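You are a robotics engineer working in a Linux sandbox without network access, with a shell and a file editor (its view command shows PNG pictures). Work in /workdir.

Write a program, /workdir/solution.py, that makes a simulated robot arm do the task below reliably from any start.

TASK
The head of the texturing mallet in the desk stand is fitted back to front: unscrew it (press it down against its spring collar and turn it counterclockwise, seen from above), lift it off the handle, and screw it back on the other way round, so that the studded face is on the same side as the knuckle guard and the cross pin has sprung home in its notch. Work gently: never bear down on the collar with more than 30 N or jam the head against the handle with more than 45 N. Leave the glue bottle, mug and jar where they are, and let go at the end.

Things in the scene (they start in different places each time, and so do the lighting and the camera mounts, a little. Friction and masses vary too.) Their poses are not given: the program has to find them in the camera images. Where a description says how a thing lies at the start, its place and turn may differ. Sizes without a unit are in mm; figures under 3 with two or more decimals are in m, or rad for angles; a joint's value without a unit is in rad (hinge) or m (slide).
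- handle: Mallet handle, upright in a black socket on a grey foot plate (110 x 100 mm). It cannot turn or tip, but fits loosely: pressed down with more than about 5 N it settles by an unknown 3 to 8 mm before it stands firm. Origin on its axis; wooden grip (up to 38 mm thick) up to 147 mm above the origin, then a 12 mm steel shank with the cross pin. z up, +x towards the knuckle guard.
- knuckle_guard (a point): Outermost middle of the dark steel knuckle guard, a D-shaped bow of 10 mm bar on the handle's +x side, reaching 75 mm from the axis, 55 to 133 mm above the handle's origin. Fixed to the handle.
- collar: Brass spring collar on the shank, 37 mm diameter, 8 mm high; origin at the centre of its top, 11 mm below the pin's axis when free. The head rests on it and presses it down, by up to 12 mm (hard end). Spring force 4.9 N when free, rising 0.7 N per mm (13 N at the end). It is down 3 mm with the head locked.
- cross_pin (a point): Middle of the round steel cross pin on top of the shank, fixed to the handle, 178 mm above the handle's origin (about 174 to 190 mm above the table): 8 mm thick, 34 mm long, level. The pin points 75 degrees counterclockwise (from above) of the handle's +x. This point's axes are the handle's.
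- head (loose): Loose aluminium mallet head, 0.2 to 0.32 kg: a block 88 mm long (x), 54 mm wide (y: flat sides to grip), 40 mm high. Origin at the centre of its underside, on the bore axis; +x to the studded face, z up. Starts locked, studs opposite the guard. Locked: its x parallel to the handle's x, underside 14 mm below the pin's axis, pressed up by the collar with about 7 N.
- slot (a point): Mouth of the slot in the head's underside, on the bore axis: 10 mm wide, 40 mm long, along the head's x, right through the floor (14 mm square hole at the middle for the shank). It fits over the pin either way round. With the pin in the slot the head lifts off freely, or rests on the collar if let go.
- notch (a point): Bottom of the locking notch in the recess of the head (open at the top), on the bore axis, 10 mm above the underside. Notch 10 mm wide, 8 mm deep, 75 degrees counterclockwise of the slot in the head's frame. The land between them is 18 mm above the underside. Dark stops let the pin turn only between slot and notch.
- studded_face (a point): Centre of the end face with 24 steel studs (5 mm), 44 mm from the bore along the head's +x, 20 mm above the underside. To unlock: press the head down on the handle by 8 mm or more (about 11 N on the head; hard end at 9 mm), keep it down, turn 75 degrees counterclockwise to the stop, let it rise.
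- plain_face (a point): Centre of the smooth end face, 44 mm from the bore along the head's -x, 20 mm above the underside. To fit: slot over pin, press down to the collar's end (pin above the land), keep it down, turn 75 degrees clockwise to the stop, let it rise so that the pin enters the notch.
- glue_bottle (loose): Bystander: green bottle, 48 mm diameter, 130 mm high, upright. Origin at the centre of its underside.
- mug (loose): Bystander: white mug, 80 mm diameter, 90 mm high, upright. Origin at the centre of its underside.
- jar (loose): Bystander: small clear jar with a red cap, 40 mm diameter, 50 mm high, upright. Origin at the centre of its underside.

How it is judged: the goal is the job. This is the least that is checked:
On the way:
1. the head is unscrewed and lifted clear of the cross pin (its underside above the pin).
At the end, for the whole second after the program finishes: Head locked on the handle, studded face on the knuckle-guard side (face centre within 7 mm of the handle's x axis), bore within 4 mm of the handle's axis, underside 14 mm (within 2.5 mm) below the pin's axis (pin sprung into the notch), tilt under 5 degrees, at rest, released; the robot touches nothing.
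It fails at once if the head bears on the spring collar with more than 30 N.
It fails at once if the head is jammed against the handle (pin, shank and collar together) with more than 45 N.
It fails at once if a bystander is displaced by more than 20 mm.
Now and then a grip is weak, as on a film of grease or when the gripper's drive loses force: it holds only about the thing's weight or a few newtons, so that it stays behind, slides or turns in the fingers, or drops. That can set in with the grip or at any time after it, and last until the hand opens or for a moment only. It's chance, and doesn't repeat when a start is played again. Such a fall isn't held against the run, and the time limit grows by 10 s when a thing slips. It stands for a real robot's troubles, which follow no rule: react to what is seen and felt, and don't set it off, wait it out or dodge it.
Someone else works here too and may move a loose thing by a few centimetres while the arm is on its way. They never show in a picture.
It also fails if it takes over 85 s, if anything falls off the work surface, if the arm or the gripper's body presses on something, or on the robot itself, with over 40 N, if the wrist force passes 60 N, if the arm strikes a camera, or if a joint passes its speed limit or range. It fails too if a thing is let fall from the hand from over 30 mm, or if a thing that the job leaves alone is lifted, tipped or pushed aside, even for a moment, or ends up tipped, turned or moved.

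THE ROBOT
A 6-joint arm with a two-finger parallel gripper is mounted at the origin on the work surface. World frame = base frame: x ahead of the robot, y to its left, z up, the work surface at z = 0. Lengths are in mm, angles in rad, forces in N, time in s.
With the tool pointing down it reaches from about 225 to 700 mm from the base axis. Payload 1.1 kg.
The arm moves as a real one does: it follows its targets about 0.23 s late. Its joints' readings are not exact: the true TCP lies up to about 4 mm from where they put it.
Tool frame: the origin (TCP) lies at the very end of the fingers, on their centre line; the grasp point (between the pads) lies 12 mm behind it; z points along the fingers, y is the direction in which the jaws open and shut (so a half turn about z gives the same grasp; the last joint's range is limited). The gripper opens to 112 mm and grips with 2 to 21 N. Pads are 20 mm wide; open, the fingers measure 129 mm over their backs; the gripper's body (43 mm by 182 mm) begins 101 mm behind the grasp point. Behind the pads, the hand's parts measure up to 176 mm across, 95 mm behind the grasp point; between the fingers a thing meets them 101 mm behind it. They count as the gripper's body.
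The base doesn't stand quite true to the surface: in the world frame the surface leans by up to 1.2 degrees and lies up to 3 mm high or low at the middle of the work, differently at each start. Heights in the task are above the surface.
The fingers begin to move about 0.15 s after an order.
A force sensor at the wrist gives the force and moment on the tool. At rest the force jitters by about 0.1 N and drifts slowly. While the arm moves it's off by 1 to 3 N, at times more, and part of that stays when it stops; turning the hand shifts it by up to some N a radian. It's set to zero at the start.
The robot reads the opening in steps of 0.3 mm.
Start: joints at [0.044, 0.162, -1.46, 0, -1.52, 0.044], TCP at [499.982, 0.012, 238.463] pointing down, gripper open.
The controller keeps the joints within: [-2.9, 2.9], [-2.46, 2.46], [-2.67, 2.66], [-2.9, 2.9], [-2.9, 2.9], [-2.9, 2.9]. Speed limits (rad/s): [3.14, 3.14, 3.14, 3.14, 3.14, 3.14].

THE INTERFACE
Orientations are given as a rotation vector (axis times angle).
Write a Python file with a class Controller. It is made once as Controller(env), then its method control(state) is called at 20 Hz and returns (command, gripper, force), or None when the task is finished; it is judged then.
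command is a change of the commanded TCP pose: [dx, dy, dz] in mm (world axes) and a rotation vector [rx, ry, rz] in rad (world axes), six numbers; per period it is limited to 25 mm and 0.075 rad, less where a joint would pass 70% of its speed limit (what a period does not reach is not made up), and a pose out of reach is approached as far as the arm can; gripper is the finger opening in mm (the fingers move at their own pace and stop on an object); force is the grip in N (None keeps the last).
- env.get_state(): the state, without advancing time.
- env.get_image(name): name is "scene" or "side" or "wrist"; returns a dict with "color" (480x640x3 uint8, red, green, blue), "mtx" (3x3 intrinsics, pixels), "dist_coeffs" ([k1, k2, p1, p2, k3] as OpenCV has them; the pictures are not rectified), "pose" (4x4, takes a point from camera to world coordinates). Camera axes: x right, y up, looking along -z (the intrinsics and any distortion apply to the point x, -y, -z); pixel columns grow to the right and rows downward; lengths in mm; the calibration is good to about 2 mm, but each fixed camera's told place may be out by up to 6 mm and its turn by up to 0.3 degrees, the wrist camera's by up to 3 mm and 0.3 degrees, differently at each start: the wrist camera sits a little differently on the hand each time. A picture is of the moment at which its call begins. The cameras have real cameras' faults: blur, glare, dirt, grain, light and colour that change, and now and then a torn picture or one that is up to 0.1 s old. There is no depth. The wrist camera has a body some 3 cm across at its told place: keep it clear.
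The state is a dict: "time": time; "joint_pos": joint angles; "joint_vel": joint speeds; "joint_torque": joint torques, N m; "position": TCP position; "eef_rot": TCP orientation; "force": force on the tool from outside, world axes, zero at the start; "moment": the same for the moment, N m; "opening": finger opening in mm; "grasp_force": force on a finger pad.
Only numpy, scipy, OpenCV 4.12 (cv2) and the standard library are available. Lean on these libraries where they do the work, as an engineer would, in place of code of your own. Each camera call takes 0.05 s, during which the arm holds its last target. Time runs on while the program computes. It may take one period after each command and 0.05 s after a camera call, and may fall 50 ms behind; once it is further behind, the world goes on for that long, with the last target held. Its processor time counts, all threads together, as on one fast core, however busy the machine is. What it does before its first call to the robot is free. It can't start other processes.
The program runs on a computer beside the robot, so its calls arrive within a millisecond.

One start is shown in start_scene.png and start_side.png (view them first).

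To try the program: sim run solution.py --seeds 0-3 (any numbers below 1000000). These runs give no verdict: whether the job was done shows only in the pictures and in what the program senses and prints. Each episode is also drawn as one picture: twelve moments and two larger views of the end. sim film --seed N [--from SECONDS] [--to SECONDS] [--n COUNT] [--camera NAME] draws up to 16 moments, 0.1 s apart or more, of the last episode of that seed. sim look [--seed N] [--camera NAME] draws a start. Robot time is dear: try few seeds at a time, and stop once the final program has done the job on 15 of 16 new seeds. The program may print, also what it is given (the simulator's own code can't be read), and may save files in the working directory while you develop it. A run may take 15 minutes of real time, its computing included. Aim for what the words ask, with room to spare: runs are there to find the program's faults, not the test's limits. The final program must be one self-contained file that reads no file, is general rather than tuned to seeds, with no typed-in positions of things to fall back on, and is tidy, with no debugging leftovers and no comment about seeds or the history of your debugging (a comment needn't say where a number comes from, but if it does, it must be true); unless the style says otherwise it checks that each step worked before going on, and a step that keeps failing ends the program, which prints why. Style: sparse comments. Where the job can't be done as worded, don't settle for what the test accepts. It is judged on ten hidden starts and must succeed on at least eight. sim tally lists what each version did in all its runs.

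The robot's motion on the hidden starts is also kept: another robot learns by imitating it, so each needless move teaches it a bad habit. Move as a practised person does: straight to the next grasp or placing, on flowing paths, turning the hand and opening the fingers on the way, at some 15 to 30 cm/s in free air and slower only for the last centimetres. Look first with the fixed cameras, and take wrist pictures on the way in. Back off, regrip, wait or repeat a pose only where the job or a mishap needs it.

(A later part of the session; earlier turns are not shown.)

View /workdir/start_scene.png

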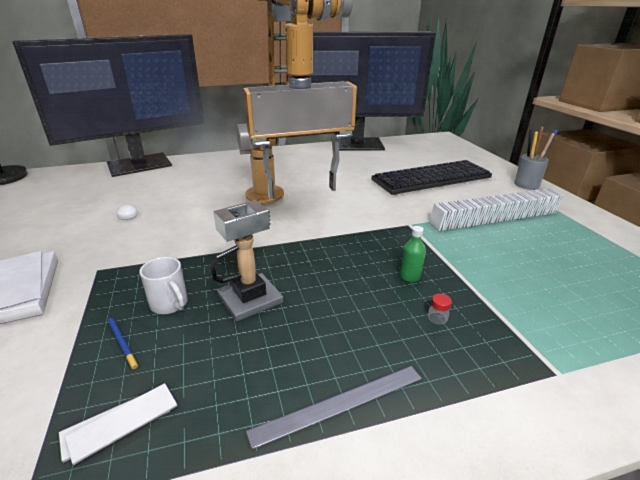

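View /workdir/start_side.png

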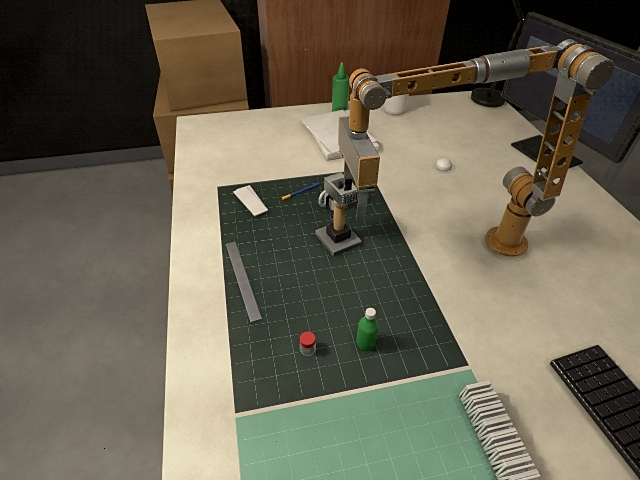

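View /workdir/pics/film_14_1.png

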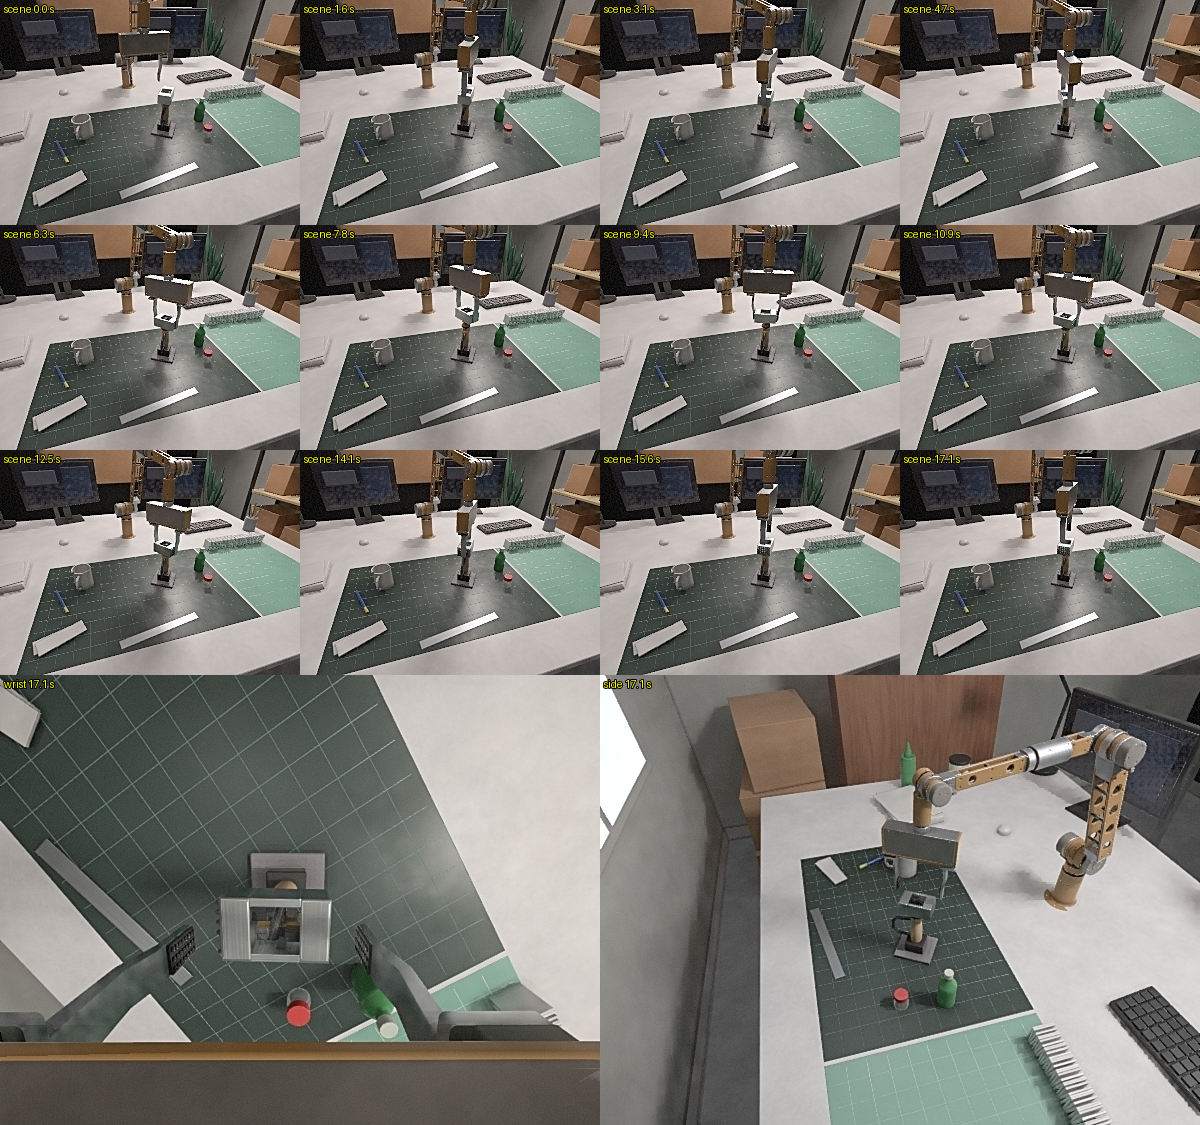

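```bash
cd /workdir; cat > idn.py <<'E'
import pickle,glob,numpy as np,cv2
from scipy.optimize import least_squares
from scipy.spatial.transform import Rotation as Rot
np.set_printoptions(precision=3,suppress=True,linewidth=200)
L=pickle.load(open(sorted(glob.glob('log/e*'))[0],'rb'))[0]
q=np.array([l['joint_pos'] for l in L]);P=np.array([l['position'] for l in L])
def fk(q,p):
    a=q[:,1];b=a-q[:,2];c=b-q[:,4]
    return np.c_[p[0]*np.sin(a)+p[1]*np.sin(b)+p[2]*np.sin(c)+p[4],p[3]+p[0]*np.cos(a)+p[1]*np.cos(b)+p[2]*np.cos(c),c]
rr=P[:,0]*np.cos(q[:,0])+P[:,1]*np.sin(q[:,0])
r=least_squares(lambda p:(fk(q,p)[:,:2]-np.c_[rr,P[:,2]]).ravel(),[400,420,280,170,0]);p=r.x;print(p,np.std(r.fun))
for l in L[200::8]:
    c=l['cmd'];R=np.sqrt(c[0]**2+c[1]**2-22**2)
    s=least_squares(lambda x:(fk(np.array([[0,x[0],x[1],0,x[2]]]),p)[0]-[R,c[2],np.pi])*[1,1,300],l['joint_pos'][[1,2,4]]).x
    print(l['time'].__round__(1),l['tag'],(l['joint_pos'][[1,2,4]]-s)*1000,l['joint_torque'][[1,2,4]],l['force'].round(1),l['moment'].round(2))
E
python3 idn.py
```

```text
[383.452 437.72  314.557 196.725   0.732] 0.06348355250195485
10.3 down [-0.131  0.709 -0.541] [-9.445  6.443  0.161] [0.7 1.1 0.2] [ 0.01 -0.    0.01]
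10.8 down [ 0.045  0.351 -0.323] [-9.421  6.426  0.175] [0.8 1.3 0.2] [ 0.   -0.01  0.  ]
11.2 grip [ 0.055  0.324 -0.318] [-9.439  6.438  0.151] [0.8 1.2 0.2] [ 0.02 -0.01  0.01]
11.6 grip [0.272 0.624 3.633] [-9.54   6.476 -1.115] [ 3.5  1.7 -0.7] [ 0.1 -0.6 -0. ]
12.0 grip [0.422 0.837 1.554] [-9.71  6.47 -1.54] [ 4.8  1.6 -0.8] [ 0.13 -0.86 -0.02]
12.4 side [-0.076  0.21   1.641] [-9.692  6.457 -1.565] [ 4.9  1.7 -0.7] [ 0.14 -0.89 -0.02]
12.8 side [-2.923 -3.459  0.85 ] [-9.09   6.989 -1.544] [4.7 1.9 0.5] [ 0.13 -0.89 -0.04]
13.2 side [-2.423 -2.927 -3.371] [-8.224  7.635 -0.341] [1.  1.3 2.3] [ 0.02 -0.17 -0.03]
13.7 side [ 1.663  2.146 -6.382] [-8.251  7.783  0.492] [-0.4  0.8  2.9] [-0.06  0.15 -0.  ]
14.1 side [ 5.48   6.888 -1.978] [-11.991   5.62    0.555] [-0.5  0.2  3.1] [-0.19  0.19  0.01]
14.4 side [3.762 4.652 5.391] [-12.776   5.267  -0.533] [2.1 0.5 1.6] [-0.13 -0.31  0.01]
14.8 side [3.868 4.824 4.165] [-13.941   4.697  -1.707] [ 6.7 -0.1 -0.4] [-0.23 -1.21 -0.06]
15.2 side [2.472 3.066 7.248] [-14.548   4.299  -2.052] [ 9.1  0.3 -1.7] [-0.16 -1.68 -0.06]
15.7 side [-1.787 -2.294  8.539] [-12.764   5.314  -2.184] [ 9.3  0.3 -1.7] [-0.16 -1.7  -0.07]
16.1 side [-4.914 -6.227  8.834] [-10.223   6.884  -2.469] [ 8.1  0.1 -1.8] [-0.19 -1.48 -0.06]
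16.4 side [-3.693 -4.678  6.764] [-9.995  7.038 -2.181] [ 7.2 -0.1 -1.3] [-0.21 -1.3  -0.06]
16.9 side [-3.889 -4.941  6.299] [-9.923  7.105 -2.067] [ 6.9 -0.6 -1.2] [-0.32 -1.28 -0.04]
17.2 side [-3.714 -4.782  5.644] [-9.863  7.15  -1.97 ] [ 6.8 -1.9 -1.1] [-0.58 -1.25 -0.05]
17.6 side [-3.166 -4.091  5.388] [-10.018   7.099  -1.939] [ 6.8 -2.  -1. ] [-0.59 -1.25 -0.04]
18.1 side [-2.545 -3.301  5.233] [-10.535   6.78   -1.895] [ 6.8 -1.9 -0.9] [-0.58 -1.24 -0.08]
18.4 side [-1.955 -2.489  5.083] [-11.044   6.467  -1.839] [ 6.4 -0.2 -0.7] [-0.22 -1.18 -0.1 ]
18.9 side [-1.396 -1.645  4.965] [-11.53    6.148  -1.805] [ 6.5  1.  -0.3] [-0.   -1.15 -0.09]
19.2 side [-1.603 -1.732  5.04 ] [-11.717   5.99   -1.768] [6.5 0.9 0.3] [-0.   -1.16 -0.08]
19.6 side [-2.201 -2.483  5.195] [-11.337   6.221  -1.792] [6.4 1.  0.1] [-0.01 -1.16 -0.07]
20.1 side [-2.518 -3.09   5.259] [-10.874   6.513  -1.846] [ 6.4  0.5 -0.5] [-0.07 -1.15 -0.06]
20.4 press [-3.358  0.192  1.127] [-10.59   6.18  -1.62] [ 6.5  0.3 -0.5] [-0.12 -1.16 -0.04]
20.9 press [-4.885  5.095 -4.951] [-8.071  4.352 -0.693] [ 4.1 -0.3  2.6] [-0.2  -0.67 -0.04]
21.2 press [-3.773  5.778 -5.784] [-6.854  3.743 -0.407] [ 3.1 -1.1  4.8] [-0.36 -0.49 -0.06]
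21.6 press [-3.947  6.255 -6.497] [-6.217  3.412 -0.232] [ 2.7 -0.9  6.6] [-0.38 -0.38 -0.05]
22.1 press [-4.637  6.7   -7.26 ] [-5.831  3.258 -0.128] [ 2.3 -1.2  7.3] [-0.37 -0.27 -0.03]
22.4 press [-5.411  7.257 -8.274] [-5.229  3.007  0.07 ] [ 1.5 -1.   8.5] [-0.39 -0.14  0.01]
22.9 press [ -6.447   8.417 -10.049] [-4.567  2.582  0.125] [ 1.3 -0.9  9.9] [-0.4  -0.09 -0.  ]
23.2 press [ -7.83   10.858 -13.535] [-3.53   1.597  0.129] [ 1.1 -0.8 12.5] [-0.38 -0.09  0.  ]
23.6 press [ -8.977  11.836 -14.864] [-2.407  0.488  0.835] [-0.9 -1.  17.2] [-0.42  0.35  0.  ]
24.1 press [ -9.037  11.731 -14.719] [-2.36   0.395  0.97 ] [-1.2 -1.1 17.8] [-0.42  0.43  0.  ]
24.4 turn [ -9.038  11.732 -14.714] [-2.391  0.398  0.951] [-1.2 -1.  17.9] [-0.42  0.43 -0.  ]
24.9 turn [ -8.991  11.812 -13.091] [-2.366  0.389  0.639] [-0.  -0.3 16.9] [-0.24  0.27 -0.02]
25.3 turn [ -9.006  11.836 -12.085] [-2.41   0.392  0.376] [-0.1  0.2 17.6] [-0.21  0.29 -0.05]
25.7 turn [ -9.023  11.754 -12.872] [-2.404  0.367  0.476] [-0.1 -2.3 17. ] [-0.61  0.37 -0.06]
26.1 turn [ -8.937  11.832 -12.136] [-2.425  0.349  0.499] [ 1.5 -1.9 16.9] [-0.75  0.1  -0.06]
26.5 turn [-8.91  11.965 -9.438] [-2.454  0.349  0.133] [ 1.4 -1.8 15.6] [-0.77 -0.1  -0.06]
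26.9 turn [-8.888 11.957 -5.38 ] [-2.472  0.36   0.116] [ 0.4 -0.3 17.2] [-0.57 -0.04 -0.07]
27.3 turn [-8.78  11.82  -3.744] [-2.489  0.349  0.073] [ 1.4 -1.8 15.4] [-0.79 -0.11 -0.21]
27.8 lift [-8.128 10.011 -1.199] [-2.575  0.444  0.001] [ 1.5 -1.8 15.3] [-0.8  -0.15 -0.2 ]
28.1 lift [-4.657  1.521 10.104] [-4.243  2.171 -1.081] [ 3.9 -1.4 11.7] [-0.73 -0.64 -0.21]
28.6 lift [ 0.241 -5.688 19.195] [-7.509  3.325 -1.969] [ 6.5 -1.9  6.8] [-0.75 -1.24 -0.14]
28.9 lift [  5.036 -10.995  21.043] [-11.215   4.9    -2.116] [ 6.6 -2.4  3.2] [-0.95 -1.38 -0.16]
29.4 lift [  8.521 -14.812  20.375] [-14.041   6.779  -2.348] [ 7.  -3.3 -1.4] [-1.19 -1.61 -0.17]
29.8 lift [ 11.157 -15.847  20.118] [-16.377   7.995  -3.113] [ 9.4 -2.9 -5.6] [-1.15 -2.08 -0.19]
30.1 lift [ 11.126 -10.311  13.391] [-16.81    7.942  -3.079] [ 8.9 -2.6 -5.3] [-1.11 -2.06 -0.18]
30.6 flip [10.964 -9.519 12.41 ] [-16.885   8.005  -3.103] [ 9.2 -2.4 -5.6] [-1.11 -2.08 -0.19]
31.0 flip [10.682 -9.347 11.219] [-16.527   7.945  -2.885] [ 8.3 -1.7 -4.9] [-0.8  -1.88 -0.09]
31.4 flip [10.383 -8.712 11.518] [-16.435   7.738  -2.874] [ 9.3 -3.1 -4.9] [-1.17 -2.08  1.68]
31.8 flip [10.378 -8.705 11.491] [-16.413   7.756  -2.895] [ 9.3 -3.1 -5. ] [-1.19 -2.07  1.67]
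32.2 flip [10.383 -8.706 11.492] [-16.347   7.776  -2.91 ] [ 9.3 -3.2 -5. ] [-1.19 -2.06  1.68]
32.6 flip [10.38  -8.701 11.494] [-16.32    7.791  -2.913] [ 9.3 -3.2 -5. ] [-1.19 -2.07  1.69]
33.0 flip [10.381 -8.703 11.492] [-16.336   7.804  -2.945] [ 9.3 -3.2 -4.9] [-1.19 -2.07  1.68]
33.4 flip [10.379 -8.704 11.497] [-16.346   7.793  -2.932] [ 9.2 -3.2 -4.9] [-1.18 -2.07  1.68]
33.8 flip [10.378 -8.707 11.491] [-16.362   7.79   -2.93 ] [ 9.4 -3.2 -4.9] [-1.19 -2.08  1.68]
34.2 flip [10.381 -8.702 11.495] [-16.356   7.77   -2.914] [ 9.2 -3.2 -5. ] [-1.19 -2.06  1.68]
34.6 insert [10.233 -7.956 10.606] [-16.35    7.788  -2.911] [ 9.3 -3.1 -5. ] [-1.2  -2.06  1.68]
35.0 insert [ 9.04  -2.093  3.638] [-15.734   6.243  -2.068] [ 8.5 -3.3 -4.6] [-1.22 -1.9   1.68]
35.5 insert [ 6.701  2.186 -1.405] [-13.876   4.866  -1.187] [ 5.6 -3.4 -0.1] [-1.3  -1.26  1.67]
35.9 insert [ 3.2    4.948 -4.832] [-11.369   3.918  -0.591] [ 3.6 -3.6  4.1] [-1.35 -0.8   1.66]
36.2 insert [-0.341  7.686 -8.291] [-8.856  2.977  0.019] [ 1.4 -3.8  8.4] [-1.41 -0.33  1.65]
36.6 insert [ -3.38   11.073 -12.69 ] [-6.801  1.761  0.132] [ 1.  -3.7 11.9] [-1.41 -0.24  1.65]
37.0 insert [ -4.368   9.73  -11.125] [-5.747  1.163  0.239] [ 0.8 -3.8 13.8] [-1.41 -0.18  1.64]
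```

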